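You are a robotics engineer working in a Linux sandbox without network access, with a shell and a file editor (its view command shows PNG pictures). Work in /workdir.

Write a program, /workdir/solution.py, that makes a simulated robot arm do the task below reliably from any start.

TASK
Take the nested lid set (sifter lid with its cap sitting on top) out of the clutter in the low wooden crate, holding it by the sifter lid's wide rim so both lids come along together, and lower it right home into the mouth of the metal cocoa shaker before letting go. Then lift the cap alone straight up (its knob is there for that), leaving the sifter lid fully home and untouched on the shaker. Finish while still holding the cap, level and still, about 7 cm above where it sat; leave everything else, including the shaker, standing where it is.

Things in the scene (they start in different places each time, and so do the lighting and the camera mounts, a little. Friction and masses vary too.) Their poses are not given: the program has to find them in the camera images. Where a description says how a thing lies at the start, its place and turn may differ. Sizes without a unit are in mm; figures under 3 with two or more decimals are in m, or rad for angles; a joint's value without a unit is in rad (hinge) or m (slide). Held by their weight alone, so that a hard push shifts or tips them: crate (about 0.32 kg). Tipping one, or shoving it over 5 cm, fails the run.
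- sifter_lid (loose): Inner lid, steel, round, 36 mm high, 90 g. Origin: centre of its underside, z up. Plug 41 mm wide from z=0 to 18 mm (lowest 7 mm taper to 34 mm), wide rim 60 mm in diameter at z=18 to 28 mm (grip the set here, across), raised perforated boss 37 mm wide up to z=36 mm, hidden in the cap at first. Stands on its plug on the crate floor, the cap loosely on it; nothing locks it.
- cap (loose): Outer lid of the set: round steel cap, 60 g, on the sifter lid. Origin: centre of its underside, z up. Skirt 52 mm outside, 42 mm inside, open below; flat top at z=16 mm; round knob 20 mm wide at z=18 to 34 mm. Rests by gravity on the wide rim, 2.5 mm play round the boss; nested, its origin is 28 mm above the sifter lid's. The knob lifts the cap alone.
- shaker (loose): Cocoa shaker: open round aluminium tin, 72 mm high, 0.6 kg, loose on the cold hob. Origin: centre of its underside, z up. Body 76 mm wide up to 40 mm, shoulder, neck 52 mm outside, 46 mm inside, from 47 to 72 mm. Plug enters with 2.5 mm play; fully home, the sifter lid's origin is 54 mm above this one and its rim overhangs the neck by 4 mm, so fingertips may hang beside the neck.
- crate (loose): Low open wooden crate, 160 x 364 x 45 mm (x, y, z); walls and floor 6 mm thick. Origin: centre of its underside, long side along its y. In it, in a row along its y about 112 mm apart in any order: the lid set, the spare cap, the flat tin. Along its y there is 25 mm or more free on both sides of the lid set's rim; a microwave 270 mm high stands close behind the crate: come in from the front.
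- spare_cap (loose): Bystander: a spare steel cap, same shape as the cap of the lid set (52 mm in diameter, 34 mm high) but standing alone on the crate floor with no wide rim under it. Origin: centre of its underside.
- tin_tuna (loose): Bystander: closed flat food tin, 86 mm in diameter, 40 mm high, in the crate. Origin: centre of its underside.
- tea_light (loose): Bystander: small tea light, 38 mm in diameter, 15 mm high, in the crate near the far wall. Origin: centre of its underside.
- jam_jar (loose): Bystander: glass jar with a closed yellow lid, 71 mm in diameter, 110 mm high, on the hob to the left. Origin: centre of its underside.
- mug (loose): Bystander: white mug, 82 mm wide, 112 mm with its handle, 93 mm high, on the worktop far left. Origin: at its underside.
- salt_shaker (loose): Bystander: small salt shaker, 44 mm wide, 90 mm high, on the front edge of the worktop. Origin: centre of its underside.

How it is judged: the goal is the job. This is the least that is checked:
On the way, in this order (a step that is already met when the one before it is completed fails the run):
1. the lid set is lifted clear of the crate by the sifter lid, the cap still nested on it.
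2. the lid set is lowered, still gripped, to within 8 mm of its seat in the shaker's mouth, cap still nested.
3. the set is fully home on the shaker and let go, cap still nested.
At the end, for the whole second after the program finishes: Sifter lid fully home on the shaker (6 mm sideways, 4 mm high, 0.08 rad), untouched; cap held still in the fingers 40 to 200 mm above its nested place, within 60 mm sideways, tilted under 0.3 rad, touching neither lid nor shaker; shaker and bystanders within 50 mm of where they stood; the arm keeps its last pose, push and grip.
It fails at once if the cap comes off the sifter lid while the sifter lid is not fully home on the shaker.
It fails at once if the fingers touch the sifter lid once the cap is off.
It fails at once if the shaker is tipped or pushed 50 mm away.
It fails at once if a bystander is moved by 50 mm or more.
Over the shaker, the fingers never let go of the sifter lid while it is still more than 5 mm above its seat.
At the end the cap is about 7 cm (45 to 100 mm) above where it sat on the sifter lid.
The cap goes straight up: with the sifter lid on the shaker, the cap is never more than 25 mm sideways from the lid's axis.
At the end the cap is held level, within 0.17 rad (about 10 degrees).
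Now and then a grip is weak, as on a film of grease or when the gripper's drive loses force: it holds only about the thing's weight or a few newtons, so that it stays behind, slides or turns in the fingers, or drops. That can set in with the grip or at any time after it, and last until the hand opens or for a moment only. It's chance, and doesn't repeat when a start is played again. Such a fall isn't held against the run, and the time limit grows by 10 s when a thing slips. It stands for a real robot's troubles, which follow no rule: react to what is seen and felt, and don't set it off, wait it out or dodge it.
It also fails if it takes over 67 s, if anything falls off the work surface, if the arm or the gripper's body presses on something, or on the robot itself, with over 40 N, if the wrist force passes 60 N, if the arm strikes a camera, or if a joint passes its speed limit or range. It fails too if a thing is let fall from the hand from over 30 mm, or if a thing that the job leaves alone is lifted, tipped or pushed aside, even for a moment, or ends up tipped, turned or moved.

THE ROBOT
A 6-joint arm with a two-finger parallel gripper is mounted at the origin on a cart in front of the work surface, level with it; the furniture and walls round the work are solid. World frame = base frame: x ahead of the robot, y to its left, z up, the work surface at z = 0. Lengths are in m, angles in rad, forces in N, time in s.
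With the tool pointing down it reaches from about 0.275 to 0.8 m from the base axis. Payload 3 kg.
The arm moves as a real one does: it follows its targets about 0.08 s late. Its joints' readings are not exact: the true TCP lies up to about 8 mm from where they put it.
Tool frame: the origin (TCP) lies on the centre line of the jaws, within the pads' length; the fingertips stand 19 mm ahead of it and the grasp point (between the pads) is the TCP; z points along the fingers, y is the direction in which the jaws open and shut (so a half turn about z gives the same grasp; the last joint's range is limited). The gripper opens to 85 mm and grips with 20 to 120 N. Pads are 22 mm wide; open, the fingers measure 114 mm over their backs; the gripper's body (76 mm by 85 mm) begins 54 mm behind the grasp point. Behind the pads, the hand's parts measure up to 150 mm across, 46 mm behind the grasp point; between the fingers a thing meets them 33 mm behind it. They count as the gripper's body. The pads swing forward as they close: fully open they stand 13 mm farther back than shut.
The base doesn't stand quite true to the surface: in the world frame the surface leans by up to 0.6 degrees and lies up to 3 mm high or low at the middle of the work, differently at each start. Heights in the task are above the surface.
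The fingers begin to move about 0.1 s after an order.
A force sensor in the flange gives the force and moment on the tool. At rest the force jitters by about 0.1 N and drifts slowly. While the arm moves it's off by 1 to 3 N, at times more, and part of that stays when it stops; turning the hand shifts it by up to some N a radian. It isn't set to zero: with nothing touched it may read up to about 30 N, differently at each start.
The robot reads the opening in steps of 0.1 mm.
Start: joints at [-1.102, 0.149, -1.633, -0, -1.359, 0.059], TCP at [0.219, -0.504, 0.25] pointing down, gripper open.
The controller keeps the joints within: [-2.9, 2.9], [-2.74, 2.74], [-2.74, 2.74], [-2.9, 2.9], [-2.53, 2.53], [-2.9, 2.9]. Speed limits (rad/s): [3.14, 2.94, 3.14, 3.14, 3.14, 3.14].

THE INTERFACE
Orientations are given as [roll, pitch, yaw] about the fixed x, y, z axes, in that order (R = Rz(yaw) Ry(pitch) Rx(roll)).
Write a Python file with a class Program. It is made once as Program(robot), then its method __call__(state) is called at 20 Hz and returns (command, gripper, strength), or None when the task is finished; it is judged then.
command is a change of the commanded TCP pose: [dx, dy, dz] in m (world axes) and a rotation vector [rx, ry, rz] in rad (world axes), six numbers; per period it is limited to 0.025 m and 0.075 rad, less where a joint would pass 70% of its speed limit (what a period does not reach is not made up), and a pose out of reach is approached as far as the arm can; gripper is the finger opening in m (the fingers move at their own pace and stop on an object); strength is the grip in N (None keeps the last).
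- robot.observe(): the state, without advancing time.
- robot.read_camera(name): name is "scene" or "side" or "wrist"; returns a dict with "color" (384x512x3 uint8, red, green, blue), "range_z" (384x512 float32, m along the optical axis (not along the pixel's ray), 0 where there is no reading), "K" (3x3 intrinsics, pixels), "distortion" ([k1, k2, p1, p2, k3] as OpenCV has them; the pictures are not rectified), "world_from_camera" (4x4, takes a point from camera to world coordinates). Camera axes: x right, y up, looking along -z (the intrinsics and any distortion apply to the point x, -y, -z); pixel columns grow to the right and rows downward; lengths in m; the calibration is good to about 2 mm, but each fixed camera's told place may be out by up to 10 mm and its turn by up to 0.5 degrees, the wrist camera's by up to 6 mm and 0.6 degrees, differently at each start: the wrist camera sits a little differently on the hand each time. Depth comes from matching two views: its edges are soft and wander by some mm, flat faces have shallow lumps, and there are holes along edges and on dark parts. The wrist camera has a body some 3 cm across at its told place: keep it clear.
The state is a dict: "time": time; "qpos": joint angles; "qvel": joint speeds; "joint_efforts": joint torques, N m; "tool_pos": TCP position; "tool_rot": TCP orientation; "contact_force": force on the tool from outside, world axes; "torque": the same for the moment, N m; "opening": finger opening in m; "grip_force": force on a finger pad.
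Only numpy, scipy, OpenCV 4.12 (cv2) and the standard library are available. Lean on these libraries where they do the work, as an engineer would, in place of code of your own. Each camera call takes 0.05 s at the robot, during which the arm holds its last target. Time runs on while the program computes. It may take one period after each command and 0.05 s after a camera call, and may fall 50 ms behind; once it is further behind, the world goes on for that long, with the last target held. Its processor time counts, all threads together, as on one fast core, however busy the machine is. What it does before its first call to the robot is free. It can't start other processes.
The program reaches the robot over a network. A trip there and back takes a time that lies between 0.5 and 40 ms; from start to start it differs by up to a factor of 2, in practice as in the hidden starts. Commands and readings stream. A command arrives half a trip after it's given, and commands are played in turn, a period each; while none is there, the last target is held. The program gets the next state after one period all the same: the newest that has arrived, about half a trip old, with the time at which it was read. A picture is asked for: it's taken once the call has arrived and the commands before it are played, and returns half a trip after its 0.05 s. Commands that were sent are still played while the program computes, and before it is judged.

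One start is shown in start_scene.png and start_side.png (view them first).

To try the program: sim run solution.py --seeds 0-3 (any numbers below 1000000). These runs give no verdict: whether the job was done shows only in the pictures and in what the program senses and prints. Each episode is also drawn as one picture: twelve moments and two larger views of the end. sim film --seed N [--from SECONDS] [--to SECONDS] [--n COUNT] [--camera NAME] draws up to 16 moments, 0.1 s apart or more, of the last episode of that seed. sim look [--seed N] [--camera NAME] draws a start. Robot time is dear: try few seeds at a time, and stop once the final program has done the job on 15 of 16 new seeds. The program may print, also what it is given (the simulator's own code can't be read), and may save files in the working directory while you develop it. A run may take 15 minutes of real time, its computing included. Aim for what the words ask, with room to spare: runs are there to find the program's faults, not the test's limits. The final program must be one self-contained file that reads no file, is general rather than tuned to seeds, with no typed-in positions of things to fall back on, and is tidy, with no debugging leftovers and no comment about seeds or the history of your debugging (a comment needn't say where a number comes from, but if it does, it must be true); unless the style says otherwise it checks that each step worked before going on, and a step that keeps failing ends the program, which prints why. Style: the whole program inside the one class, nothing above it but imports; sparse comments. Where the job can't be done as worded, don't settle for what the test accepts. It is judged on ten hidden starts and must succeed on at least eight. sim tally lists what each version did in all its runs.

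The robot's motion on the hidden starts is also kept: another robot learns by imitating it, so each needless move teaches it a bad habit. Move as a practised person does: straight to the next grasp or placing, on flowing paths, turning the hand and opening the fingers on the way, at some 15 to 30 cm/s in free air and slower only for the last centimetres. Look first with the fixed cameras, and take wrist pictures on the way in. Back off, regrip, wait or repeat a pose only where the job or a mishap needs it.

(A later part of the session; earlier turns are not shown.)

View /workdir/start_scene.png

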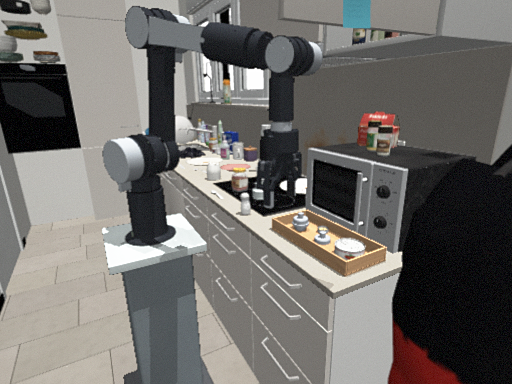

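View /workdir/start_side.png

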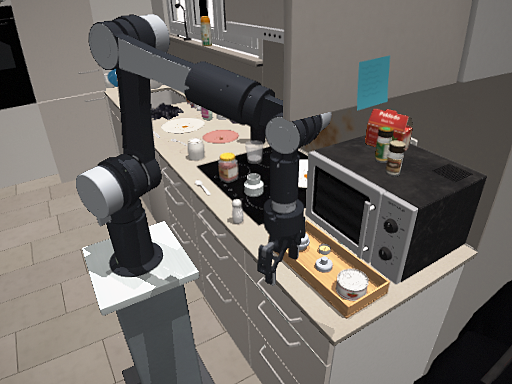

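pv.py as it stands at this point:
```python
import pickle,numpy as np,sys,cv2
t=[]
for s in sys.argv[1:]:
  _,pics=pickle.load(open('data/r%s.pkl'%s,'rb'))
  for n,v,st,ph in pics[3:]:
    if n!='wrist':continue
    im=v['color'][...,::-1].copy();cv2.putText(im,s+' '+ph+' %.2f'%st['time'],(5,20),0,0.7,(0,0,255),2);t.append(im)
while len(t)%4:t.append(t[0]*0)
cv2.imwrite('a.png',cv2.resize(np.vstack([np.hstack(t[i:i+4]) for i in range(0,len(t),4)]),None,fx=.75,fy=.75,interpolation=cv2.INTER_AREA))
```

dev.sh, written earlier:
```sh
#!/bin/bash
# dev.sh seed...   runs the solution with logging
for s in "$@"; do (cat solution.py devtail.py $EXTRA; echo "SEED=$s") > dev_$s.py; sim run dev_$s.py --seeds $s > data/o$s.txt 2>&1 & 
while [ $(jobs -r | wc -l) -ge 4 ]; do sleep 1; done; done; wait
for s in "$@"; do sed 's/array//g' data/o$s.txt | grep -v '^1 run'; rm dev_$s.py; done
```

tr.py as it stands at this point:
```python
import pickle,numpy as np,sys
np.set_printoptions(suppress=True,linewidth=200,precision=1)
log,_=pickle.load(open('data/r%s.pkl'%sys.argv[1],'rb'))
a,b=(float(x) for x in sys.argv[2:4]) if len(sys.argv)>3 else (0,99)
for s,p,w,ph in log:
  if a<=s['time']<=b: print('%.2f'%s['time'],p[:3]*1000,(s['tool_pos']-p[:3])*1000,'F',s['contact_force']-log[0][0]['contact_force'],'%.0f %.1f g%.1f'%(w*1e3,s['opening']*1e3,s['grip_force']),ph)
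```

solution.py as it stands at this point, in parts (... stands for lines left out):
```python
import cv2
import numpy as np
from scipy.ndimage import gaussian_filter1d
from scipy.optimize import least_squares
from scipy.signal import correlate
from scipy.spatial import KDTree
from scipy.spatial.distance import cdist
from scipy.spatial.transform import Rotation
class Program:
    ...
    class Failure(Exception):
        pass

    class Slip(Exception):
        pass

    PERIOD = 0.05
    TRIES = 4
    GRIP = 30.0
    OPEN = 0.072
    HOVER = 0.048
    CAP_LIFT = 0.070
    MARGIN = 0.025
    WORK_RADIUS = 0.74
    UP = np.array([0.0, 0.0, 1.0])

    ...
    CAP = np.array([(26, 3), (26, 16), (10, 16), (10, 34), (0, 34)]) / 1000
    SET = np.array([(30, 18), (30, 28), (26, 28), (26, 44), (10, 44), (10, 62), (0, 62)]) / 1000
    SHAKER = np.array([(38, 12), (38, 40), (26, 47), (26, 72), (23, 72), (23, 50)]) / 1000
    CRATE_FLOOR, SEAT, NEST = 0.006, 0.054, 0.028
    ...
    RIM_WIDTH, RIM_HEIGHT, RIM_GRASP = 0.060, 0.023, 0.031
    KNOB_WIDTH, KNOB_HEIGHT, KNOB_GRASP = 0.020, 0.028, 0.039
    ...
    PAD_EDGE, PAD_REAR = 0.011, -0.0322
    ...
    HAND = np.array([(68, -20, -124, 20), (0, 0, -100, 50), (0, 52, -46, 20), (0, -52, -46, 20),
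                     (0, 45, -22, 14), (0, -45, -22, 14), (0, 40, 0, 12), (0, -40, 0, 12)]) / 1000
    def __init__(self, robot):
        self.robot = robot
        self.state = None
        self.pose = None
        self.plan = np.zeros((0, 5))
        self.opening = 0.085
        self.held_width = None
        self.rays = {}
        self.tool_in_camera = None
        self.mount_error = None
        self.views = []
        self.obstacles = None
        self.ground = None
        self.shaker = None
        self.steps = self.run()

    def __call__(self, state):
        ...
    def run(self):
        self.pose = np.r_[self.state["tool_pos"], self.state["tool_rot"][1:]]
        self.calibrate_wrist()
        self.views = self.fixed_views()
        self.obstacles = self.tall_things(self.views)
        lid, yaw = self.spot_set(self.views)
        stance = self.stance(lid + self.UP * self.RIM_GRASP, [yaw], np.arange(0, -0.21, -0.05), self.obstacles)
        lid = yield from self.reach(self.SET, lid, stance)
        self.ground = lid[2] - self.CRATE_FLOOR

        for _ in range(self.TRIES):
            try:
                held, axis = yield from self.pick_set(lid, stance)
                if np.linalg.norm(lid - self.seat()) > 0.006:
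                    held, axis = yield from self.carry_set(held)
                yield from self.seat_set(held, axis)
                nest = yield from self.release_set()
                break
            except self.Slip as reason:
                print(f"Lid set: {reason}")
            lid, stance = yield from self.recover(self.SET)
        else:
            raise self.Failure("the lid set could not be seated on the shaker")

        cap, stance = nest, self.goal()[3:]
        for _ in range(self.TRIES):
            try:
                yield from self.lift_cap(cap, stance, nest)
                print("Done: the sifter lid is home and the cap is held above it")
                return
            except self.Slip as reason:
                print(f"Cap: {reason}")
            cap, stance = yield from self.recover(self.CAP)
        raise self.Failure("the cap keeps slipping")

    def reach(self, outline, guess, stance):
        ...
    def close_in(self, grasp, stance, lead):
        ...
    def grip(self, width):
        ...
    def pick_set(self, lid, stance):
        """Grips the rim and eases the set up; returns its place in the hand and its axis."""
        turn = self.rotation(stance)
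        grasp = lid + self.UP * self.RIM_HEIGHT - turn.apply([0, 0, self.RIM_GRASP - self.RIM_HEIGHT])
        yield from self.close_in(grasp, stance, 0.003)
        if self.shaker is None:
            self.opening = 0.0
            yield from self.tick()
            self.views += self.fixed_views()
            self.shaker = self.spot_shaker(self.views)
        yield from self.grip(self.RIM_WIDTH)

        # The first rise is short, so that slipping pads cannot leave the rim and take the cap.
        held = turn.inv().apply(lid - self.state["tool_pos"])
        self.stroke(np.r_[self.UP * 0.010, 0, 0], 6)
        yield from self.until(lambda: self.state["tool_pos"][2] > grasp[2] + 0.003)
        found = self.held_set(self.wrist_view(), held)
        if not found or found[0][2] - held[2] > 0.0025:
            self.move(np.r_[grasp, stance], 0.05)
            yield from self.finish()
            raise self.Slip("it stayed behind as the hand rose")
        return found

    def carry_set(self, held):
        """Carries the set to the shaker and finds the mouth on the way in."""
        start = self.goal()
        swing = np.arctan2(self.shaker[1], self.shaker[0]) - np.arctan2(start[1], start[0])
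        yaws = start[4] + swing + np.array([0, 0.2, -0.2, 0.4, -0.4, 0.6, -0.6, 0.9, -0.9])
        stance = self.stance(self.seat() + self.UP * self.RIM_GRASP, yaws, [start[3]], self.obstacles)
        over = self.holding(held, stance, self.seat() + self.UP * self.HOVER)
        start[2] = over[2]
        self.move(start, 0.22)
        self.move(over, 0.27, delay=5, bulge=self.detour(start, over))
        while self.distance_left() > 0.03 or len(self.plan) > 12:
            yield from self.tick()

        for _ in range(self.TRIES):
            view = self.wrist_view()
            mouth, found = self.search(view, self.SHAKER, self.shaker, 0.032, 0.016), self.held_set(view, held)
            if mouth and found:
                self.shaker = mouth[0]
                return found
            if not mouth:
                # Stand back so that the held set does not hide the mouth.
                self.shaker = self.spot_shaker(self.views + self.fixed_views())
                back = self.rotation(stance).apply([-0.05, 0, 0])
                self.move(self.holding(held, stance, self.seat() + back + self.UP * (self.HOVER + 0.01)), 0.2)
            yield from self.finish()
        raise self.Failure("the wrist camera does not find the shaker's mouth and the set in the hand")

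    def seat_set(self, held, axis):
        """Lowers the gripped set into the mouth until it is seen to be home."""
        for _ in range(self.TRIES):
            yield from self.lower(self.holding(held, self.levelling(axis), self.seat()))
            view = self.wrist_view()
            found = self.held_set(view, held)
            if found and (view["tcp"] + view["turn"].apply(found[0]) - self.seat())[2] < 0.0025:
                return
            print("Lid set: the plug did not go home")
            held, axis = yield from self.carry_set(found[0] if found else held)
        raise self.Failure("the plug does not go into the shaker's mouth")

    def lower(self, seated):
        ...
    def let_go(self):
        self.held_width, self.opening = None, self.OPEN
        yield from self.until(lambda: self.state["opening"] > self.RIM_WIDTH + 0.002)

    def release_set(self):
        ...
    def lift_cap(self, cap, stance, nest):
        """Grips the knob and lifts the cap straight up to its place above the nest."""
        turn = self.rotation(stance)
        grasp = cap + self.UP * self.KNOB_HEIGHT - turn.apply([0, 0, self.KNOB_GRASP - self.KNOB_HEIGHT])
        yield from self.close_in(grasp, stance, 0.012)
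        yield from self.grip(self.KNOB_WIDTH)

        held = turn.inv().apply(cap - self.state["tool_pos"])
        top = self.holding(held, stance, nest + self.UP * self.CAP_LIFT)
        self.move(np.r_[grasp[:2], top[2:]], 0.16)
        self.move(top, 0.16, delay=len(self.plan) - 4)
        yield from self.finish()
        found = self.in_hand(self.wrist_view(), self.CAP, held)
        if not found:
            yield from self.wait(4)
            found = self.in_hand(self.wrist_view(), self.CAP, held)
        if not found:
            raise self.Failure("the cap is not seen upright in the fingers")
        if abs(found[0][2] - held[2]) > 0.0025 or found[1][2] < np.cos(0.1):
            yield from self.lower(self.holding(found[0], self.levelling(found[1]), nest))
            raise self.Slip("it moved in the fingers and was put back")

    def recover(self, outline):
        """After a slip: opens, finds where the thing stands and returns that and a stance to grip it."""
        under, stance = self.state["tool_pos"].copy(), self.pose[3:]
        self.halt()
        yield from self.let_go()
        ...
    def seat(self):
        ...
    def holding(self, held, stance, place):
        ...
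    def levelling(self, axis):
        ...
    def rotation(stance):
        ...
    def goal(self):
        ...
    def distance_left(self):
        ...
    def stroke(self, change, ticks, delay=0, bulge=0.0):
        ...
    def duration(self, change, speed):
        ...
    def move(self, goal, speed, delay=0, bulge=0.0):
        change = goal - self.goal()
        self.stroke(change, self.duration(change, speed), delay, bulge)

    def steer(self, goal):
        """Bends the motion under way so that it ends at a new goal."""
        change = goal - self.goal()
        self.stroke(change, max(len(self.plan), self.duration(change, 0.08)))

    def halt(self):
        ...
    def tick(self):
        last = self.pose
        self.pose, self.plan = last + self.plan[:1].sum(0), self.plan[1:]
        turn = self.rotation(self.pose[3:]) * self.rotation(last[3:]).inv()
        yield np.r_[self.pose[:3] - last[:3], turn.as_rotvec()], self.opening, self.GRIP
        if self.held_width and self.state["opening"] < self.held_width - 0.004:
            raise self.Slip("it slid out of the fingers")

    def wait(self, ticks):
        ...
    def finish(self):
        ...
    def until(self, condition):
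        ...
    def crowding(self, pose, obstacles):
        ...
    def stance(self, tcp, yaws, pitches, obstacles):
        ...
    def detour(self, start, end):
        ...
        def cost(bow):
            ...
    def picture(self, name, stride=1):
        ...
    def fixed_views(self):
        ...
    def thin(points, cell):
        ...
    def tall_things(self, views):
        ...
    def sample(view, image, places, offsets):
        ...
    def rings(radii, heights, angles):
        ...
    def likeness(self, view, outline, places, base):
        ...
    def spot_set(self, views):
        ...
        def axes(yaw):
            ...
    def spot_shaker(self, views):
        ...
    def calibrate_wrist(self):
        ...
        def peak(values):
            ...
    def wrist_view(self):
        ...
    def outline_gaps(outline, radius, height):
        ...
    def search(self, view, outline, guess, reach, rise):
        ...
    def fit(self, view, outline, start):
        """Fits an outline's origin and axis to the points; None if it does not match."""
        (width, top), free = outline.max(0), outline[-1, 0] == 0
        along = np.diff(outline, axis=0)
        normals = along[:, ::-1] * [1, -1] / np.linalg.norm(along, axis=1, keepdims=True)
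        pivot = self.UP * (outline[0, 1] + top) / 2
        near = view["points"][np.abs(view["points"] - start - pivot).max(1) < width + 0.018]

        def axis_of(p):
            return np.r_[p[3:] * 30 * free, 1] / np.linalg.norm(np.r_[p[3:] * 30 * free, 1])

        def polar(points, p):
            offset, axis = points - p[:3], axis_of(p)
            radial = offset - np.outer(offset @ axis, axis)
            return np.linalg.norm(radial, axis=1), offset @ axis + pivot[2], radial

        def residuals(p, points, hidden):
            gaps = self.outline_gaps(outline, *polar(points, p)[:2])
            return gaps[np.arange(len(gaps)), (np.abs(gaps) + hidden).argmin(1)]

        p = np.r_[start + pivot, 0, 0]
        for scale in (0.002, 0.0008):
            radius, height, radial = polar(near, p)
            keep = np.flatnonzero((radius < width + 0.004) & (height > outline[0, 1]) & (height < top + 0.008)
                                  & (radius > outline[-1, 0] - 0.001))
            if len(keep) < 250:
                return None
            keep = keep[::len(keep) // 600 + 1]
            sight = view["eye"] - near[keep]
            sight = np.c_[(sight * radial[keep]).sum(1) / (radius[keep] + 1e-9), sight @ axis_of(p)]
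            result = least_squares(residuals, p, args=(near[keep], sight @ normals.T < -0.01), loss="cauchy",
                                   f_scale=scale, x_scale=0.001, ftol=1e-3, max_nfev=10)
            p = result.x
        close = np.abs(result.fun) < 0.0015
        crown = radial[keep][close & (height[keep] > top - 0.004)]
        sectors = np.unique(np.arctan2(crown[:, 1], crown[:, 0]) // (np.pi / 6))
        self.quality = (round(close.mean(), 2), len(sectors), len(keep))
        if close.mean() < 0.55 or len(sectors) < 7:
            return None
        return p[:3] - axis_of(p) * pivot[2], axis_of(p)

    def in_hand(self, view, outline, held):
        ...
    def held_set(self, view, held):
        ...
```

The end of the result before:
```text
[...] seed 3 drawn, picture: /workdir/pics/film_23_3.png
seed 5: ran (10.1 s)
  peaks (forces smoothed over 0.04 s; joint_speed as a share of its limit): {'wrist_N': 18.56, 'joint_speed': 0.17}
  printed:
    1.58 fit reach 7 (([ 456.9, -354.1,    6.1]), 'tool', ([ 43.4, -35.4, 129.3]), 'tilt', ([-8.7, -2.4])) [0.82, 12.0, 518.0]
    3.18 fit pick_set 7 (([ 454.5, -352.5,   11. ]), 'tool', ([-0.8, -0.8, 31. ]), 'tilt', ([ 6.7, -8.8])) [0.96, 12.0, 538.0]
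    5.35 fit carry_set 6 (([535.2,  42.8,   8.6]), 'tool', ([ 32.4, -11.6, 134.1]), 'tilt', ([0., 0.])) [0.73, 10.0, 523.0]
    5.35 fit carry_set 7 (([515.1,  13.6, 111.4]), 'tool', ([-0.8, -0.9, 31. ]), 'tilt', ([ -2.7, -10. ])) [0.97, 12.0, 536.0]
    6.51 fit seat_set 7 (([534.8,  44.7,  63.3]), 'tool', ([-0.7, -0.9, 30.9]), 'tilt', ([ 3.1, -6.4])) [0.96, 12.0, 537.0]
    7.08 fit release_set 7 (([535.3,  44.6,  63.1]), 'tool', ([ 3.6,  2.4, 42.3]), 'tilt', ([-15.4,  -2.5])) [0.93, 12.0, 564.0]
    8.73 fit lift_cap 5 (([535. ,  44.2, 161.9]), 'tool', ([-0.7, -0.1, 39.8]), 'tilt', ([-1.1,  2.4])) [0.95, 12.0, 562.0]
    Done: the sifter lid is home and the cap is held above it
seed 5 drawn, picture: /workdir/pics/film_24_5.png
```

```bash
cd /workdir; python3 tr.py 1 2.4 5.2; echo; python3 tr.py 3 2.4 7.0; python3 pv.py 1 3
```

View /workdir/a.png

```text
2.43 [ 451.3 -259.9   59.1] [ 1.5 -0.7 18.2] F [0.8 2.8 0.3] 72 72.0 g0.0 pick_set/close_in
2.48 [ 451.3 -259.9   53.9] [ 1.  -0.5 16.5] F [ 1.8  3.7 -0.1] 72 72.0 g0.0 pick_set/close_in
2.53 [ 451.3 -259.9   49.6] [ 0.8 -0.3 14.2] F [1.1 4.1 0.2] 72 72.0 g0.0 pick_set/close_in
2.58 [ 451.3 -259.9   46.5] [ 0.5 -0.2 11.3] F [ 1.7  4.1 -0. ] 72 72.0 g0.0 pick_set/close_in
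2.63 [ 451.3 -259.9   44.4] [ 0.3 -0.1  8.1] F [1.5 3.6 0.4] 72 72.0 g0.0 pick_set/close_in
2.68 [ 451.3 -259.9   43.4] [ 0.1 -0.   5. ] F [1.6 3.  0.2] 72 72.0 g0.0 pick_set/close_in
2.73 [ 451.3 -259.9   42.9] [-0.   0.1  2.5] F [ 1.   3.5 -0.2] 0 72.0 g0.0 pick_set
2.78 [ 451.3 -259.9   42.8] [-0.1  0.1  0.9] F [1.4 3.9 0.4] 0 72.0 g0.0 pick_set/grip
2.95 [ 451.3 -259.9   43.3] [ 0.2 -0.1 -0.1] F [-3.2  5.8 15.6] 0 58.7 g29.9 pick_set
3.00 [ 451.3 -259.9   45. ] [ 0.3 -0.1 -1.7] F [ 0.6  2.4 19.6] 0 58.7 g30.4 pick_set
3.05 [ 451.3 -259.9   47.8] [ 0.3 -0.1 -4.6] F [ 1.   2.6 19.2] 0 58.7 g30.4 pick_set
3.10 [ 451.3 -259.9   50.7] [ 0.3 -0.1 -7.5] F [ 0.8  2.6 19.3] 0 58.7 g30.4 pick_set
3.15 [ 451.3 -259.9   52.4] [ 0.1 -0.  -9.3] F [ 2.4  3.5 -1. ] 0 58.5 g32.3 pick_set
3.20 [ 451.3 -259.9   52.8] [-0.3  0.2 -8.8] F [ 2.5  3.5 -1.2] 0 59.5 g8.7 pick_set
3.25 [ 451.3 -259.9   52.6] [-1.4  0.7 -6.6] F [ 2.9  3.8 -2.2] 0 58.2 g36.5 pick_set
3.36 [ 451.3 -259.9   51.8] [-1.7  0.9 -2. ] F [ 0.7  3.8 -1.8] 0 58.2 g35.3 pick_set
3.41 [ 451.3 -259.9   50.1] [-1.4  0.8  0.3] F [ 1.6  3.4 -1.3] 0 58.2 g35.3 pick_set
3.46 [ 451.3 -259.9   47.8] [-1.4  0.7  2.7] F [ 1.3  3.4 -1.6] 0 58.2 g35.3 pick_set
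3.51 [ 451.3 -259.9   45.5] [-1.4  0.8  5. ] F [ 1.1  3.9 -1.9] 0 58.2 g35.3 pick_set
3.56 [ 451.3 -259.9   43.9] [-1.4  0.7  6.7] F [ 1.3  3.7 -1.8] 0 58.2 g35.3 pick_set
3.61 [ 451.3 -259.9   43. ] [-0.8  0.4  7.2] F [ 1.2  4.  -1.8] 0 58.2 g35.3 pick_set
3.66 [ 451.3 -259.9   42.8] [ 0.3 -0.1  6.3] F [ 1.2  3.4 -2. ] 0 58.2 g35.3 pick_set
3.71 [ 451.3 -259.9   42.8] [ 0.9 -0.4  4.7] F [ 1.7  3.7 -2.2] 0 58.2 g35.3 pick_set
3.76 [ 451.3 -259.9   42.8] [ 0.8 -0.3  3.3] F [ 1.6  3.8 -2.4] 0 58.2 g35.3 pick_set
3.81 [ 451.3 -259.9   42.8] [ 0.8 -0.3  2.7] F [ 1.   5.1 24.8] 0 58.2 g37.6 pick_set
3.86 [ 452.1 -260.3   45.6] [0. 0. 0.] F [ 1.4  5.2 24.9] 72 58.2 g37.7 recover
3.91 [ 452.1 -260.3   45.6] [-0.  0. -0.] F [ 1.   5.  24.9] 72 58.2 g37.7 recover
3.96 [ 452.1 -260.3   45.6] [ 0.2 -0.1  0.1] F [-0.9  5.3 11.8] 72 58.2 g36.6 recover
4.01 [ 452.1 -260.3   45.6] [ 0.2 -0.1  0.1] F [1.6 3.8 0.2] 72 62.9 g0.0 recover
4.06 [ 452.1 -260.3   45.6] [ 0.2 -0.1  0.1] F [1.5 3.9 0.1] 72 69.9 g0.0 recover
4.11 [ 452.1 -260.3   45.6] [ 0.2 -0.1  0.1] F [ 1.7  4.  -0.2] 72 72.0 g0.0 recover
4.16 [ 452.1 -260.3   45.6] [ 0.2 -0.1  0.1] F [ 1.1  3.9 -0.2] 72 72.0 g0.0 recover
4.21 [ 452.1 -260.3   45.6] [ 0.2 -0.1  0.1] F [ 1.3  3.9 -0.4] 72 72.0 g0.0 recover
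4.26 [ 452.2 -260.3   44.8] [-0.1  0.   0.8] F [ 1.3  3.5 -0.2] 0 72.0 g0.0 pick_set/grip
4.37 [ 452.3 -260.2   43.4] [-0.5  0.   2.5] F [1.1 3.8 0.1] 0 72.0 g0.0 pick_set/grip
4.42 [ 452.4 -260.2   42.6] [-0.1 -0.2  3.5] F [1.4 3.5 0.3] 0 72.0 g0.0 pick_set/grip
4.47 [ 452.4 -260.2   42.6] [-0.1 -0.2  3. ] F [ 1.3  3.6 -0.2] 0 67.4 g0.0 pick_set/grip
4.52 [ 452.4 -260.2   42.6] [-0.5 -0.   2. ] F [ 1.8  3.5 -0. ] 0 60.3 g0.0 pick_set/grip
4.57 [ 452.4 -260.2   43.1] [-0.1 -0.2  1.6] F [-2.7  5.8 21.9] 0 58.7 g27.0 pick_set
4.62 [ 452.4 -260.2   44.8] [ 0.3 -0.4  0.1] F [-0.6  4.3 11. ] 0 58.5 g30.0 pick_set
4.67 [ 452.4 -260.2   47.6] [ 0.3 -0.4 -2.8] F [-0.7  4.2 11.6] 0 58.5 g30.0 pick_set
4.72 [ 452.4 -260.2   50.5] [ 0.3 -0.4 -5.7] F [-0.6  4.5 11.5] 0 58.5 g30.0 pick_set
4.77 [ 452.4 -260.2   52.2] [ 0.2 -0.4 -7.3] F [2.6 2.8 7.4] 0 58.5 g30.5 pick_set
4.82 [ 452.4 -260.2   52.6] [-0.4 -0.1 -7.3] F [ 2.   3.5 -1.7] 0 58.4 g32.5 pick_set
4.87 [ 452.4 -260.2   52.8] [-1.6  0.5 -6.3] F [ 1.9  3.3 -1.6] 0 58.4 g32.5 carry_set
4.97 [ 452.4 -260.2   53.7] [-1.6  0.5 -4.1] F [ 1.6  2.9 -1.6] 0 58.4 g32.5 carry_set
5.03 [ 452.4 -260.2   56. ] [-1.2  0.3 -5.5] F [ 1.2  3.4 -1.9] 0 58.4 g32.5 carry_set
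5.08 [ 452.4 -260.2   60. ] [-0.7  0.1 -8.4] F [ 1.2  3.6 -2.3] 0 58.4 g32.5 carry_set
5.12 [ 452.4 -260.2   66.1] [ -0.5   0.  -12.8] F [ 1.9  3.4 -1.8] 0 58.4 g32.5 carry_set
5.17 [ 452.4 -260.1   74.1] [ -0.6  -0.  -17.9] F [ 1.3  3.2 -2.5] 0 58.4 g32.5 carry_set

2.40 [ 455.5 -307.6   53.3] [ 3.7 -1.9 20.3] F [-1.  -0.9  1.4] 72 72.0 g0.0 pick_set/close_in
2.45 [ 455.5 -307.6   48.3] [ 3.4 -1.7 18.3] F [-1.3 -0.5 -0. ] 72 72.0 g0.0 pick_set/close_in
2.50 [ 455.5 -307.6   44.4] [ 2.6 -1.2 15.1] F [-1.3 -0.6 -0.4] 72 72.0 g0.0 pick_set/close_in
2.55 [ 455.5 -307.6   41.6] [ 1.7 -0.7 11.4] F [-1.9 -0.3 -0.1] 72 72.0 g0.0 pick_set/close_in
2.60 [ 455.5 -307.6   39.8] [ 1.  -0.3  7.9] F [-1.1  0.2 -1.3] 72 72.0 g0.0 pick_set/close_in
2.65 [ 455.5 -307.6   38.9] [ 0.7 -0.1  4.8] F [-1.   0.1 -1.5] 72 72.0 g0.0 pick_set/close_in
2.70 [ 455.5 -307.6   38.5] [0.5 0.  2.5] F [-1.5 -0.  -1.6] 0 72.0 g0.0 pick_set
2.75 [ 455.5 -307.6   38.5] [0.4 0.  1.1] F [-1.4 -0.1 -0.8] 0 72.0 g0.0 pick_set/grip
2.92 [ 455.5 -307.6   38.9] [ 0.7 -0.1  0.3] F [-0.9 -1.  15.1] 0 58.7 g30.1 pick_set
2.98 [ 455.5 -307.6   40.6] [ 0.7 -0.1 -1.4] F [-1.2 -0.3 20.4] 0 58.7 g30.6 pick_set
3.02 [ 455.5 -307.6   43.5] [ 0.7 -0.1 -4.2] F [-1.3 -0.3 20.8] 0 58.7 g30.6 pick_set
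3.08 [ 455.5 -307.6   46.3] [ 0.7 -0.1 -7.1] F [-1.3 -0.6 20.8] 0 58.7 g30.6 pick_set
3.12 [ 455.5 -307.6   48. ] [ 0.7 -0.1 -8.7] F [-1.1 -0.7  7.4] 0 58.7 g30.3 pick_set
3.17 [ 455.5 -307.6   48.5] [ 0.4  0.1 -8.3] F [-0.7  0.  -1.9] 0 58.5 g32.5 pick_set
3.23 [ 455.5 -307.6   48.6] [-0.6  0.6 -7.1] F [-0.9 -0.9 -2. ] 0 58.5 g32.6 carry_set
3.33 [ 455.5 -307.6   49.5] [-1.2  1.  -4.8] F [-1.3 -0.5 -2.3] 0 58.5 g32.6 carry_set
3.38 [ 455.5 -307.6   51.7] [-1.   0.9 -6. ] F [-1.6 -0.3 -2.7] 0 58.5 g32.6 carry_set
3.43 [ 455.5 -307.6   55.7] [-1.1  0.9 -9.2] F [-1.7 -0.3 -2.7] 0 58.5 g32.6 carry_set
3.48 [ 455.5 -307.6   61.7] [ -1.4   1.1 -13.9] F [-0.7 -0.1 -3. ] 0 58.5 g32.6 carry_set
3.53 [ 455.5 -307.5   69.4] [ -2.1   1.5 -19.3] F [-1.2 -0.1 -3.2] 0 58.5 g32.6 carry_set
3.58 [ 455.6 -307.2   78.5] [ -2.9   1.6 -24.2] F [-2.3  0.3 -3.9] 0 58.5 g32.6 carry_set
3.63 [ 455.7 -306.4   88.3] [ -3.    0.8 -27.3] F [-1.1 -0.4 -4.3] 0 58.5 g32.6 carry_set
3.68 [ 456.  -304.7   98.3] [ -2.8  -1.2 -28.3] F [-0.6 -0.1 -2.5] 0 58.5 g32.6 carry_set
3.73 [ 456.4 -301.9  108. ] [ -2.7  -4.3 -28. ] F [-0.8 -0.1 -1.8] 0 58.5 g32.6 carry_set
3.78 [ 457.1 -297.7  117.1] [ -3.3  -8.6 -26.7] F [-0.5 -0.6 -1.8] 0 58.5 g32.6 carry_set
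3.83 [ 458.  -291.9  124.9] [ -4.3 -13.6 -24.1] F [-1.  -0.2 -2.6] 0 58.5 g32.6 carry_set
3.88 [ 459.3 -284.4  130.9] [ -5.3 -18.6 -20.3] F [-1.6 -0.6 -1.8] 0 58.5 g32.6 carry_set
3.93 [ 460.7 -275.3  134.8] [ -6.1 -23.5 -15.4] F [-1.3 -0.7 -1.5] 0 58.5 g32.6 carry_set
3.98 [ 462.4 -264.8  137. ] [ -6.  -28.4  -9.3] F [-2.  -2.1 -1.7] 0 58.5 g32.6 carry_set
4.03 [ 464.3 -253.1  137.9] [ -4.4 -33.1  -2.7] F [-1.2 -2.3 -0.9] 0 58.5 g32.6 carry_set
4.08 [ 466.4 -240.6  138.1] [ -3.1 -36.5   2.2] F [-1.5 -0.9 -0.7] 0 58.5 g32.6 carry_set
4.13 [ 468.5 -227.6  138.1] [ -2.8 -38.6   4.6] F [-0.6 -1.2 -2. ] 0 58.5 g32.6 carry_set
4.18 [ 470.6 -214.3  138.1] [ -3.1 -39.6   5.1] F [-0.6 -0.7 -3.2] 0 58.5 g32.6 carry_set
4.23 [ 472.8 -201.   138.1] [ -3.8 -39.8   4.8] F [-0.2 -0.3 -2.6] 0 58.5 g32.6 carry_set
4.28 [ 474.9 -187.7  138.1] [ -4.4 -39.7   4.4] F [-1.1 -0.6 -1.8] 0 58.5 g32.6 carry_set
4.33 [ 477.1 -174.4  138.1] [ -4.7 -39.4   4.2] F [-2.  -2.4 -3.1] 0 58.5 g32.6 carry_set
4.38 [ 479.3 -161.   138.1] [ -5.  -39.2   4.2] F [-2.2 -1.3 -2.4] 0 58.5 g32.6 carry_set
4.43 [ 481.4 -147.7  138.1] [ -5.1 -39.    4.2] F [-1.9 -0.6 -1.5] 0 58.5 g32.6 carry_set
4.48 [ 483.6 -134.4  138.1] [ -5.2 -38.9   4.3] F [-1.5  0.1 -1.6] 0 58.5 g32.6 carry_set
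4.53 [ 485.7 -121.1  138.1] [ -5.3 -38.8   4.3] F [-2.4 -0.  -3.1] 0 58.5 g32.6 carry_set
4.58 [ 487.9 -107.8  138.1] [ -5.3 -38.7   4.4] F [-1.3 -0.5 -1.3] 0 58.5 g32.6 carry_set
4.63 [490.1 -94.4 138.1] [ -5.4 -38.7   4.4] F [-2.6 -0.1 -2.2] 0 58.5 g32.6 carry_set
4.68 [492.2 -81.1 138.1] [ -5.4 -38.7   4.4] F [-1.3 -1.  -1.9] 0 58.5 g32.6 carry_set
4.73 [494.4 -67.8 138.1] [ -5.4 -38.6   4.5] F [-1.3 -0.2 -3. ] 0 58.5 g32.6 carry_set
4.78 [496.5 -54.5 138.1] [ -5.3 -38.6   4.5] F [-1.6 -1.7 -2. ] 0 58.5 g32.6 carry_set
4.83 [498.7 -41.2 138.1] [ -5.2 -38.6   4.5] F [-1.6  0.5 -3.3] 0 58.5 g32.6 carry_set
4.88 [500.9 -27.8 138.1] [ -5.4 -38.6   4.5] F [-1.6  0.2 -2.4] 0 58.5 g32.6 carry_set
4.93 [503.  -14.5 138.1] [ -6.  -38.5   4.5] F [-1.3 -0.4 -3.1] 0 58.5 g32.6 carry_set
4.98 [505.2  -1.2 138.1] [ -6.9 -38.5   4.5] F [-1.9 -0.7 -2.9] 0 58.5 g32.6 carry_set
5.03 [507.3  12.1 138.1] [ -7.9 -38.6   4.6] F [-1.6 -0.8 -3.5] 0 58.5 g32.6 carry_set
5.08 [509.5  25.5 138.1] [ -8.2 -38.6   4.9] F [-1.6 -1.8 -2. ] 0 58.5 g32.6 carry_set
5.13 [511.7  38.8 138.1] [ -7.9 -38.7   5.2] F [-0.9 -1.  -2.5] 0 58.5 g32.6 carry_set
5.18 [513.8  52.1 138.1] [ -7.5 -38.7   5.4] F [-2.2 -1.6 -1.9] 0 58.5 g32.6 carry_set
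5.23 [516.   65.4 138.1] [ -7.2 -38.7   5.5] F [-2.  -2.5 -1.7] 0 58.5 g32.6 carry_set
5.28 [518.1  78.7 138.1] [ -6.8 -38.7   5.5] F [-1.3 -1.4 -3.3] 0 58.5 g32.6 carry_set
5.33 [520.3  92.  138.1] [ -6.4 -38.6   5.6] F [-1.3 -0.6 -2.2] 0 58.5 g32.6 carry_set
5.38 [522.4 105.  138.1] [ -5.9 -38.3   5.6] F [-0.7 -1.2 -1.6] 0 58.5 g32.6 carry_set
5.43 [524.4 117.5 138.1] [ -5.3 -37.4   5.7] F [-1.5 -0.6 -1.3] 0 58.5 g32.6 carry_set
5.48 [526.3 129.2 138.1] [ -4.6 -35.8   5.8] F [-2. -1. -2.] 0 58.5 g32.6 carry_set
5.53 [528.  139.7 138.1] [ -4.3 -33.4   5.8] F [-1.9 -0.4 -2.3] 0 58.5 g32.6 carry_set
5.58 [529.5 148.8 138.1] [ -3.8 -30.2   5.9] F [-1.5 -0.8 -2.5] 0 58.5 g32.6 carry_set
5.63 [530.7 156.  138.1] [ -3.1 -26.    5.9] F [-1.6 -0.8 -2. ] 0 58.5 g32.6 seat_set/lower
5.74 [531.5 160.9 138.1] [ -1.  -13.7   5.3] F [-1.7  0.2 -1.5] 0 58.5 g32.6 seat_set/lower
5.79 [532.  163.3 137.8] [ -1.2 -12.2   4.7] F [-1.7 -1.7 -2.5] 0 58.5 g32.6 seat_set/lower
5.84 [532.1 163.5 136.7] [-1.  -7.8  5.1] F [-2.8 -1.5 -2.2] 0 58.5 g32.6 seat_set/lower
5.89 [532.  162.6 134.2] [-0.2 -2.6  6.8] F [-2.3  0.7 -1.9] 0 58.5 g32.6 seat_set/lower
5.94 [531.9 161.5 130.4] [0.3 0.7 9.4] F [-1.2  0.3 -1.8] 0 58.5 g32.6 seat_set/lower
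5.99 [531.9 160.9 125.7] [-0.1  1.6 12.4] F [-2.2 -0.7 -2.3] 0 58.5 g32.6 seat_set/lower
6.04 [531.8 160.7 120.6] [ 0.1  2.1 15.8] F [-3.  -1.2 -1.3] 0 58.5 g32.6 seat_set/lower
6.09 [531.8 160.7 115.4] [ 1.6  2.7 18.4] F [-1.8 -0.8 -0.8] 0 58.5 g32.6 seat_set/lower
6.14 [531.8 160.7 110.6] [ 2.4  3.  18.5] F [-1.4 -1.3 -1.1] 0 58.5 g32.6 seat_set/lower
6.19 [531.8 160.7 106.7] [ 2.   2.9 16.3] F [-1.2 -1.1 -1.2] 0 58.5 g32.6 seat_set/lower
6.24 [531.8 160.7 103.9] [ 1.   2.5 12.7] F [-2.6 -0.5 -1.3] 0 58.5 g32.6 seat_set/lower
6.29 [531.8 160.7 101.8] [0.1 2.2 9.1] F [-1.8 -0.6 -2.2] 0 58.5 g32.6 seat_set/lower
6.34 [531.8 160.7  99.9] [-0.5  2.   6.5] F [-2.1 -0.8 -2.9] 0 58.5 g32.6 seat_set/lower
6.39 [531.8 160.7  98.2] [-0.7  1.9  5.2] F [-1.6 -0.9 -2.5] 0 58.5 g32.6 seat_set/lower
6.44 [531.8 160.7  96.7] [-0.7  1.9  4.5] F [-1.5 -1.5 -1.8] 0 58.5 g32.6 seat_set/lower
6.49 [531.8 160.7  95.7] [-0.5  1.9  4.1] F [-1.7 -1.2 -1.7] 0 58.5 g32.6 seat_set/lower
6.54 [531.8 160.7  94.9] [-0.3  1.6  3.5] F [-2.  -0.5 -1.6] 0 58.5 g32.6 seat_set/lower
6.59 [531.8 160.7  94.3] [-0.1  1.3  2.8] F [-1.5 -0.4 -1.2] 0 58.5 g32.6 seat_set/lower
6.64 [531.8 160.7  93.9] [-0.1  0.9  2.2] F [-1.9 -0.2 -1.6] 0 58.5 g32.6 seat_set/lower
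6.69 [531.8 160.7  93.5] [-0.1  0.6  1.9] F [-2.1 -0.3 -1.8] 0 58.5 g32.6 seat_set/lower
6.74 [531.8 161.1  94.9] [0. 0. 0.] F [-2.6 -0.   2.9] 0 58.5 g33.0 seat_set/lower
6.79 [531.8 161.1  94.9] [ 0.2 -0.1 -0.1] F [-3.3  0.3  7.3] 72 58.5 g33.3 release_set
6.91 [531.8 161.1  94.9] [ 0.2 -0.1 -0.1] F [-3.4 -0.1  7.2] 72 58.5 g33.3 release_set
6.96 [531.8 161.1  94.9] [ 0.2 -0.1 -0.1] F [-3.4  0.2  7.3] 72 58.5 g33.3 release_set
```

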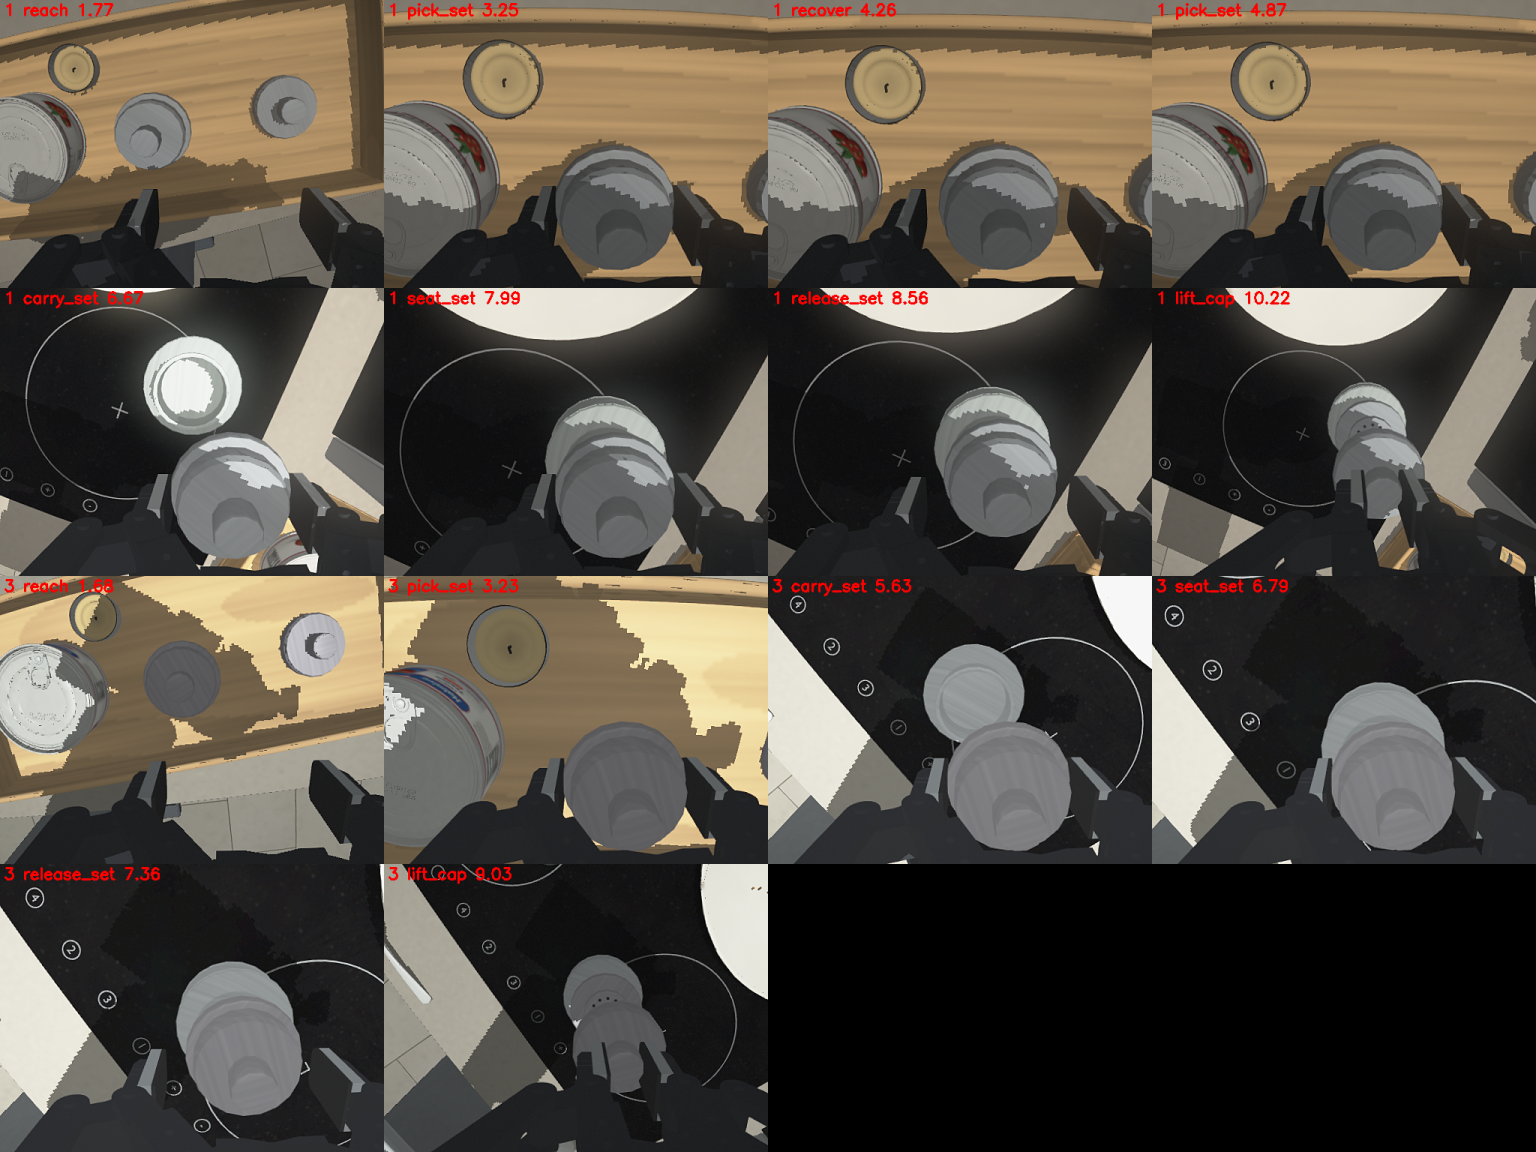

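```bash
cd /workdir; python3 - <<'E'
s=open('solution.py').read()
def rep(a,b):
    global s
    assert a in s,a
    s=s.replace(a,b)
rep('''        change = goal - self.goal()
        self.stroke(change, max(len(self.plan), self.duration(change, 0.08)))
''','''        change, steps = goal - self.goal(), np.hypot(self.plan[:, 0], self.plan[:, 1])
        if steps.sum() > np.hypot(*change[:2]):
            self.plan[:, :2] += np.outer(steps / steps.sum(), change[:2])
            change[:2] = 0
        self.stroke(change, max(len(self.plan), self.duration(change, 0.08)))
''')
rep("self.distance_left() > 0.03 or len(self.plan) > 12:\n            yield from self.tick()\n",'''self.distance_left() > 0.042 or len(self.plan) > 13:
            yield from self.tick()
            if self.weak_ticks > 1 and np.hypot(*(self.pose - start)[:2]) < 0.02:
                yield from self.put_back(self.SET, held, lid)
                raise self.Slip("the grip went weak")
''')
rep("def carry_set(self, held):","def carry_set(self, held, lid):")
rep("yield from self.carry_set(held)","yield from self.carry_set(held, lid)")
rep("self.carry_set(found[0] if found else held)","self.carry_set(found[0] if found else held, self.seat())")
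rep('''        if not found or found[0][2] - held[2] > 0.0025:
            self.move(np.r_[grasp, stance], 0.05)
            yield from self.finish()
''','''        if not found or found[0][2] - held[2] > 0.0025 or self.weak_ticks:
            yield from self.put_back(self.SET, held, lid)
''')
rep('"it stayed behind as the hand rose"','"it did not come along firmly"')
rep('''        found = self.in_hand(self.wrist_view(), self.CAP, held)
        if not found:
            yield from self.wait(4)
            found = self.in_hand(self.wrist_view(), self.CAP, held)
        if not found:
            raise self.Failure("the cap is not seen upright in the fingers")
        if abs(found[0][2] - held[2]) > 0.0025 or found[1][2] < np.cos(0.1):
            yield from self.lower(self.holding(found[0], self.levelling(found[1]), nest))
            raise self.Slip("it moved in the fingers and was put back")
''','''        found = self.in_hand(self.wrist_view(), self.CAP, held)
        yield from self.tick()
        if not found or abs(found[0][2] - held[2]) > 0.0025 or found[1][2] < np.cos(0.1) or self.weak_ticks:
            yield from self.put_back(self.CAP, held, nest)
            raise self.Slip("it was not held firm and level")

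    def put_back(self, outline, held, place):
        """Sets a badly held thing down at a place, allowing for how it has shifted in the fingers."""
        self.plan, self.strength = self.plan[:0], self.HARD_GRIP
        yield from self.tick()
        held, axis = self.in_hand(self.wrist_view(), outline, held) or (held, self.UP)
        yield from self.lower(self.holding(held, self.levelling(axis), place))
''')
rep("    GRIP = 30.0\n","    GRIP, HARD_GRIP = 30.0, 60.0\n")
rep("        self.held_width = None\n        self.rays","        self.strength = self.GRIP\n        self.held_width = None\n        self.weak_ticks = 0\n        self.rays")
rep('''self.opening, self.GRIP
        if self.held_width and self.state["opening"] < self.held_width - 0.004:
            raise self.Slip("it slid out of the fingers")
''','''self.opening, self.strength
        if self.held_width and self.state["opening"] < self.held_width - 0.004:
            raise self.Slip("it slid out of the fingers")
        weak = self.held_width and self.state["grip_force"] < 0.5 * self.GRIP
        self.weak_ticks = self.weak_ticks + 1 if weak else 0
        if weak:
            self.strength = self.HARD_GRIP
''')
rep("self.held_width, self.opening = None, self.OPEN","self.held_width, self.opening, self.strength = None, self.OPEN, self.GRIP")
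rep("len(sectors) < 7","len(sectors) < 6")
open('solution.py','w').write(s)
E
sed -i "s/'close_in'}/'close_in','put_back'}/" devtail.py
cat > ev.py <<'E'
import pickle,numpy as np,sys
np.set_printoptions(suppress=True,linewidth=200,precision=1)
for s in sys.argv[1:]:
  log,_=pickle.load(open('data/r%s.pkl'%s,'rb'))
  L=[l for l in log if l[3]=='seat_set/lower']
  if L:
    e=L[-1][0]['tool_pos'];g=L[-3][1][:2];I=[l for l in L if l[0]['tool_pos'][2]-e[2]<0.018]
    F=np.array([l[0]['contact_force'] for l in I]);F-=F[0]
    print(s,'insert err',np.array([np.linalg.norm(l[0]['tool_pos'][:2]-g)*1e3 for l in I]),'F',np.abs(F).max(0))
  w=[(round(l[0]['time'],2),round(l[0]['grip_force'],1),round(l[0]['opening']*1e3,1)) for l in log if l[2]==0 and not l[3].endswith('grip') and l[0]['grip_force']<22 and l[0]['opening']<.065]
  if w:print('   weak',w)
E
./dev.sh 6 7 8 9 10 11 | cut -c1-170; python3 ev.py 6 7 8 9 10 11
```

```text
seed 6: ran (10.31 s, 0.06 s of it while the program computed)
  peaks (forces smoothed over 0.04 s; joint_speed as a share of its limit): {'wrist_N': 21.51, 'joint_speed': 0.17}
  printed:
    1.88 fit reach 7 (([ 441.5, -235.7,   13.4]), 'tool', ([ 22.4, -43.4, 120.8]), 'tilt', ([-4.2, -0.5])) [0.89, 12.0, 545.0]
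    3.36 fit pick_set 7 (([ 439.4, -235.4,   16.2]), 'tool', ([-0.7,  0.2, 32. ]), 'tilt', ([13.6, -2.6])) [0.95, 12.0, 556.0]
    5.37 fit carry_set 6 (([544.1, 123.8,  12.9]), 'tool', ([ 27.9, -30.1, 137.6]), 'tilt', ([0., 0.])) [0.75, 12.0, 565.0]
    5.37 fit carry_set 7 (([535.3,  82.7, 118.3]), 'tool', ([-0.5,  0.2, 32. ]), 'tilt', ([-4.7,  1.5])) [0.96, 12.0, 549.0]
    6.67 fit seat_set 7 (([544.7, 123.9,  66.8]), 'tool', ([-0.1, -0.1, 32. ]), 'tilt', ([-0.1,  0.6])) [0.95, 12.0, 551.0]
    7.23 fit release_set 7 (([544.3, 123.8,  66.7]), 'tool', ([ 4.2,  1.6, 43.1]), 'tilt', ([ 2.2, -0.5])) [0.95, 12.0, 537.0]
    8.89 fit lift_cap 5 (([544. , 123.9, 165.9]), 'tool', ([-0.4,  0.1, 39.2]), 'tilt', ([15.7,  2.9])) [0.96, 12.0, 472.0]
    Done: the sifter lid is home and the cap is held above it
seed 6 drawn, picture: /workdir/pics/film_26_6.png
seed 7: ran (10.46 s)
  peaks (forces smoothed over 0.04 s; joint_speed as a share of its limit): {'wrist_N': 16.27, 'joint_speed': 0.17}
  printed:
    1.62 fit reach 7 (([ 456.6, -326.8,    8.6]), 'tool', ([ 41.1, -38.4, 129.2]), 'tilt', ([-10.7,  -1.7])) [0.85, 11.0, 522.0]
    3.17 fit pick_set 7 (([ 455.4, -326.3,   11.9]), 'tool', ([-0. , -0.1, 31. ]), 'tilt', ([-2.3,  4.6])) [0.96, 12.0, 599.0]
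    5.63 fit carry_set 6 (([550.8, 171. ,  12.5]), 'tool', ([ 47. , -15.3, 133. ]), 'tilt', ([0., 0.])) [0.69, 12.0, 496.0]
    5.63 fit carry_set 7 (([532.6, 124.1, 114.2]), 'tool', ([-0.1,  0.1, 30.9]), 'tilt', ([-20.1,  -0.8])) [0.96, 12.0, 594.0]
    6.80 fit seat_set 7 (([551.1, 171.9,  67.2]), 'tool', ([ 0.6, -0.4, 30.8]), 'tilt', ([-8.1, -4. ])) [0.97, 12.0, 590.0]
    7.37 fit release_set 7 (([551. , 171.5,  67.1]), 'tool', ([ 4.2,  2.8, 41.7]), 'tilt', ([-10.4,   1.8])) [0.94, 12.0, 587.0]
    9.03 fit lift_cap 5 (([551.2, 171.8, 166. ]), 'tool', ([-0.1,  0.3, 39.7]), 'tilt', ([-6.8,  8.3])) [0.97, 12.0, 466.0]
    Done: the sifter lid is home and the cap is held above it
seed 7 drawn, picture: /workdir/pics/film_25_7.png
seed 8: ran (10.42 s)
  peaks (forces smoothed over 0.04 s; joint_speed as a share of its limit): {'wrist_N': 18.22, 'joint_speed': 0.18}
  printed:
    1.63 fit reach 7 (([ 459.4, -352.7,   11.4]), 'tool', ([ 35. , -32.7, 122.5]), 'tilt', ([-9.1,  7.8])) [0.87, 12.0, 532.0]
    3.17 fit pick_set 7 (([ 457.1, -351.7,   15.6]), 'tool', ([-0.6, -0.1, 31.4]), 'tilt', ([ 6.8, 13.6])) [0.94, 12.0, 596.0]
    5.44 fit carry_set 6 (([477.8, 104. ,   9.4]), 'tool', ([ 44.5, -36. , 137.8]), 'tilt', ([0., 0.])) [0.71, 12.0, 579.0]
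    5.44 fit carry_set 7 (([468.9,  47.2, 115.8]), 'tool', ([-0.4, -0.2, 31.4]), 'tilt', ([-13.5,   6. ])) [0.97, 12.0, 586.0]
    6.76 fit seat_set 7 (([477.8, 105.1,  63.6]), 'tool', ([ 0.1, -0.8, 31.3]), 'tilt', ([-10.2,  14.9])) [0.96, 12.0, 582.0]
    7.33 fit release_set 7 (([477.6, 105.1,  63.6]), 'tool', ([ 4.2,  1.8, 43.1]), 'tilt', ([-7.4,  8.3])) [0.92, 12.0, 570.0]
    8.99 fit lift_cap 5 (([478.5, 104.6, 162.4]), 'tool', ([ 0. ,  1.1, 39.7]), 'tilt', ([-6.4, 20.8])) [0.96, 12.0, 468.0]
    Done: the sifter lid is home and the cap is held above it
seed 8 drawn, picture: /workdir/pics/film_27_8.png
seed 9: ran (10.72 s)
  peaks (forces smoothed over 0.04 s; joint_speed as a share of its limit): {'wrist_N': 19.14, 'joint_speed': 0.19}
  printed:
    1.48 fit reach 7 (([ 432.8, -377.7,   13. ]), 'tool', ([ 41.9, -33.3, 127.6]), 'tilt', ([-6.5, 14.1])) [0.84, 12.0, 529.0]
    3.03 fit pick_set 7 (([ 430.1, -376.8,   16.9]), 'tool', ([-0.9,  0. , 31.9]), 'tilt', ([ 0.1, 14.4])) [0.96, 12.0, 586.0]
    5.65 fit carry_set 6 (([479.3, 165.3,   9.4]), 'tool', ([ 46.7, -15.4, 140.5]), 'tilt', ([0., 0.])) [0.69, 12.0, 588.0]
    5.65 fit carry_set 7 (([462.1, 118.3, 117.8]), 'tool', ([-0.8, -0.3, 31.9]), 'tilt', ([-18. ,  -0.4])) [0.97, 12.0, 580.0]
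    7.07 fit seat_set 7 (([478.9, 165.4,  63.3]), 'tool', ([-1. , -0.4, 31.8]), 'tilt', ([-10.7,   8.1])) [0.96, 12.0, 580.0]
    7.63 fit release_set 7 (([479.1, 165.6,  63.2]), 'tool', ([ 3.6,  2.7, 43.3]), 'tilt', ([-9. , -1.9])) [0.94, 12.0, 577.0]
    9.29 fit lift_cap 5 (([479.2, 165.4, 162.1]), 'tool', ([-0.2,  0.3, 39.5]), 'tilt', ([-3.6,  9.3])) [0.96, 12.0, 599.0]
    Done: the sifter lid is home and the cap is held above it
seed 9 drawn, picture: /workdir/pics/film_28_9.png
seed 10: ran (10.1 s)
  peaks (forces smoothed over 0.04 s; joint_speed as a share of its limit): {'wrist_N': 19.09, 'joint_speed': 0.17}
  printed:
    1.68 fit reach 7 (([ 449.8, -306.2,   12.2]), 'tool', ([ 30.5, -36.9, 124.7]), 'tilt', ([-5.5,  0.5])) [0.87, 12.0, 499.0]
    3.17 fit pick_set 7 (([ 448.1, -305.5,   14.4]), 'tool', ([-0.6, -0.1, 32.2]), 'tilt', ([ 4.2, -2.4])) [0.95, 12.0, 545.0]
    5.13 fit carry_set 6 (([525.4,  50.9,  11.9]), 'tool', ([ 28.3, -31.6, 137.4]), 'tilt', ([0., 0.])) [0.75, 12.0, 551.0]
    5.13 fit carry_set 7 (([514.5,   9.5, 116.9]), 'tool', ([-0.5, -0.3, 32.3]), 'tilt', ([-6.2, -1.4])) [0.95, 12.0, 540.0]
    6.45 fit seat_set 7 (([525.8,  51.9,  65.6]), 'tool', ([ 0.2, -1.1, 32.1]), 'tilt', ([2.8, 1.6])) [0.96, 12.0, 536.0]
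    7.01 fit release_set 7 (([525.5,  52.2,  65.6]), 'tool', ([ 4.6,  1.1, 43.6]), 'tilt', ([ 2.1, -0.8])) [0.92, 12.0, 525.0]
    8.68 fit lift_cap 5 (([526. ,  52.4, 164.6]), 'tool', ([ 0.3,  0.3, 39.4]), 'tilt', ([ 5.5, -1.7])) [0.96, 12.0, 586.0]
    Done: the sifter lid is home and the cap is held above it
seed 10 drawn, picture: /workdir/pics/film_29_10.png
seed 11: ran (11.1 s)
  peaks (forces smoothed over 0.04 s; joint_speed as a share of its limit): {'wrist_N': 18.28, 'joint_speed': 0.27}
  printed:
    1.48 fit reach 7 (([ 451.4, -424.9,   10.3]), 'tool', ([ 32.2, -18.4, 130.5]), 'tilt', ([-1.3, 23.9])) [0.76, 12.0, 479.0]
    3.08 fit pick_set 7 (([ 450.1, -423.6,   14.6]), 'tool', ([-3.8, -0.1, 31. ]), 'tilt', ([-1.1, 11.2])) [0.96, 12.0, 557.0]
    6.13 fit carry_set 6 (([577.3, 230.2,   7.7]), 'tool', ([ 22.3,  -4.7, 145.5]), 'tilt', ([0., 0.])) [0.64, 11.0, 456.0]
    6.13 fit carry_set 7 (([559.9, 189.7, 116.6]), 'tool', ([-3.6, -0. , 31.1]), 'tilt', ([-27.8,  -3.9])) [0.93, 12.0, 551.0]
    7.45 fit seat_set 7 (([577.7, 230.4,  62.4]), 'tool', ([-3.4, -0.2, 30.9]), 'tilt', ([-16.6,   8.8])) [0.95, 12.0, 549.0]
    8.02 fit release_set 7 (([577.8, 230.1,  62.3]), 'tool', ([-2.1,  4.2, 41.5]), 'tilt', ([-22.4,   8.4])) [0.93, 12.0, 549.0]
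    9.68 fit lift_cap 5 (([578. , 229.5, 161.2]), 'tool', ([-5.3,  0.7, 39.3]), 'tilt', ([-19. ,   9.7])) [0.95, 12.0, 525.0]
    Done: the sifter lid is home and the cap is held above it
seed 11 drawn, picture: /workdir/pics/film_30_11.png
6 insert err [1.  0.5 0.4 0.4 0.5 0.5 0.5 0.4 0.4 0.4 0.4] F [0.8 0.5 4. ]
7 insert err [2.6 1.4 0.5 0.2 0.2 0.4 0.4 0.3 0.3 0.3] F [ 1.8  0.5 11.1]
8 insert err [1.3 0.6 0.3 0.2 0.3 0.3 0.2 0.2 0.2 0.2 0.2] F [ 1.9  1.1 12.7]
9 insert err [0.8 0.4 0.3 0.3 0.3 0.4 0.3 0.2 0.1 0.1 0.1 0.1] F [ 1.9  0.8 10.4]
10 insert err [1.  0.5 0.3 0.4 0.5 0.5 0.5 0.4 0.4 0.3 0.3] F [1.1 1.5 4.5]
11 insert err [1.6 1.2 0.8 0.7 0.6 0.5 0.5 0.5 0.4 0.4] F [2.8 1.2 6.8]
```

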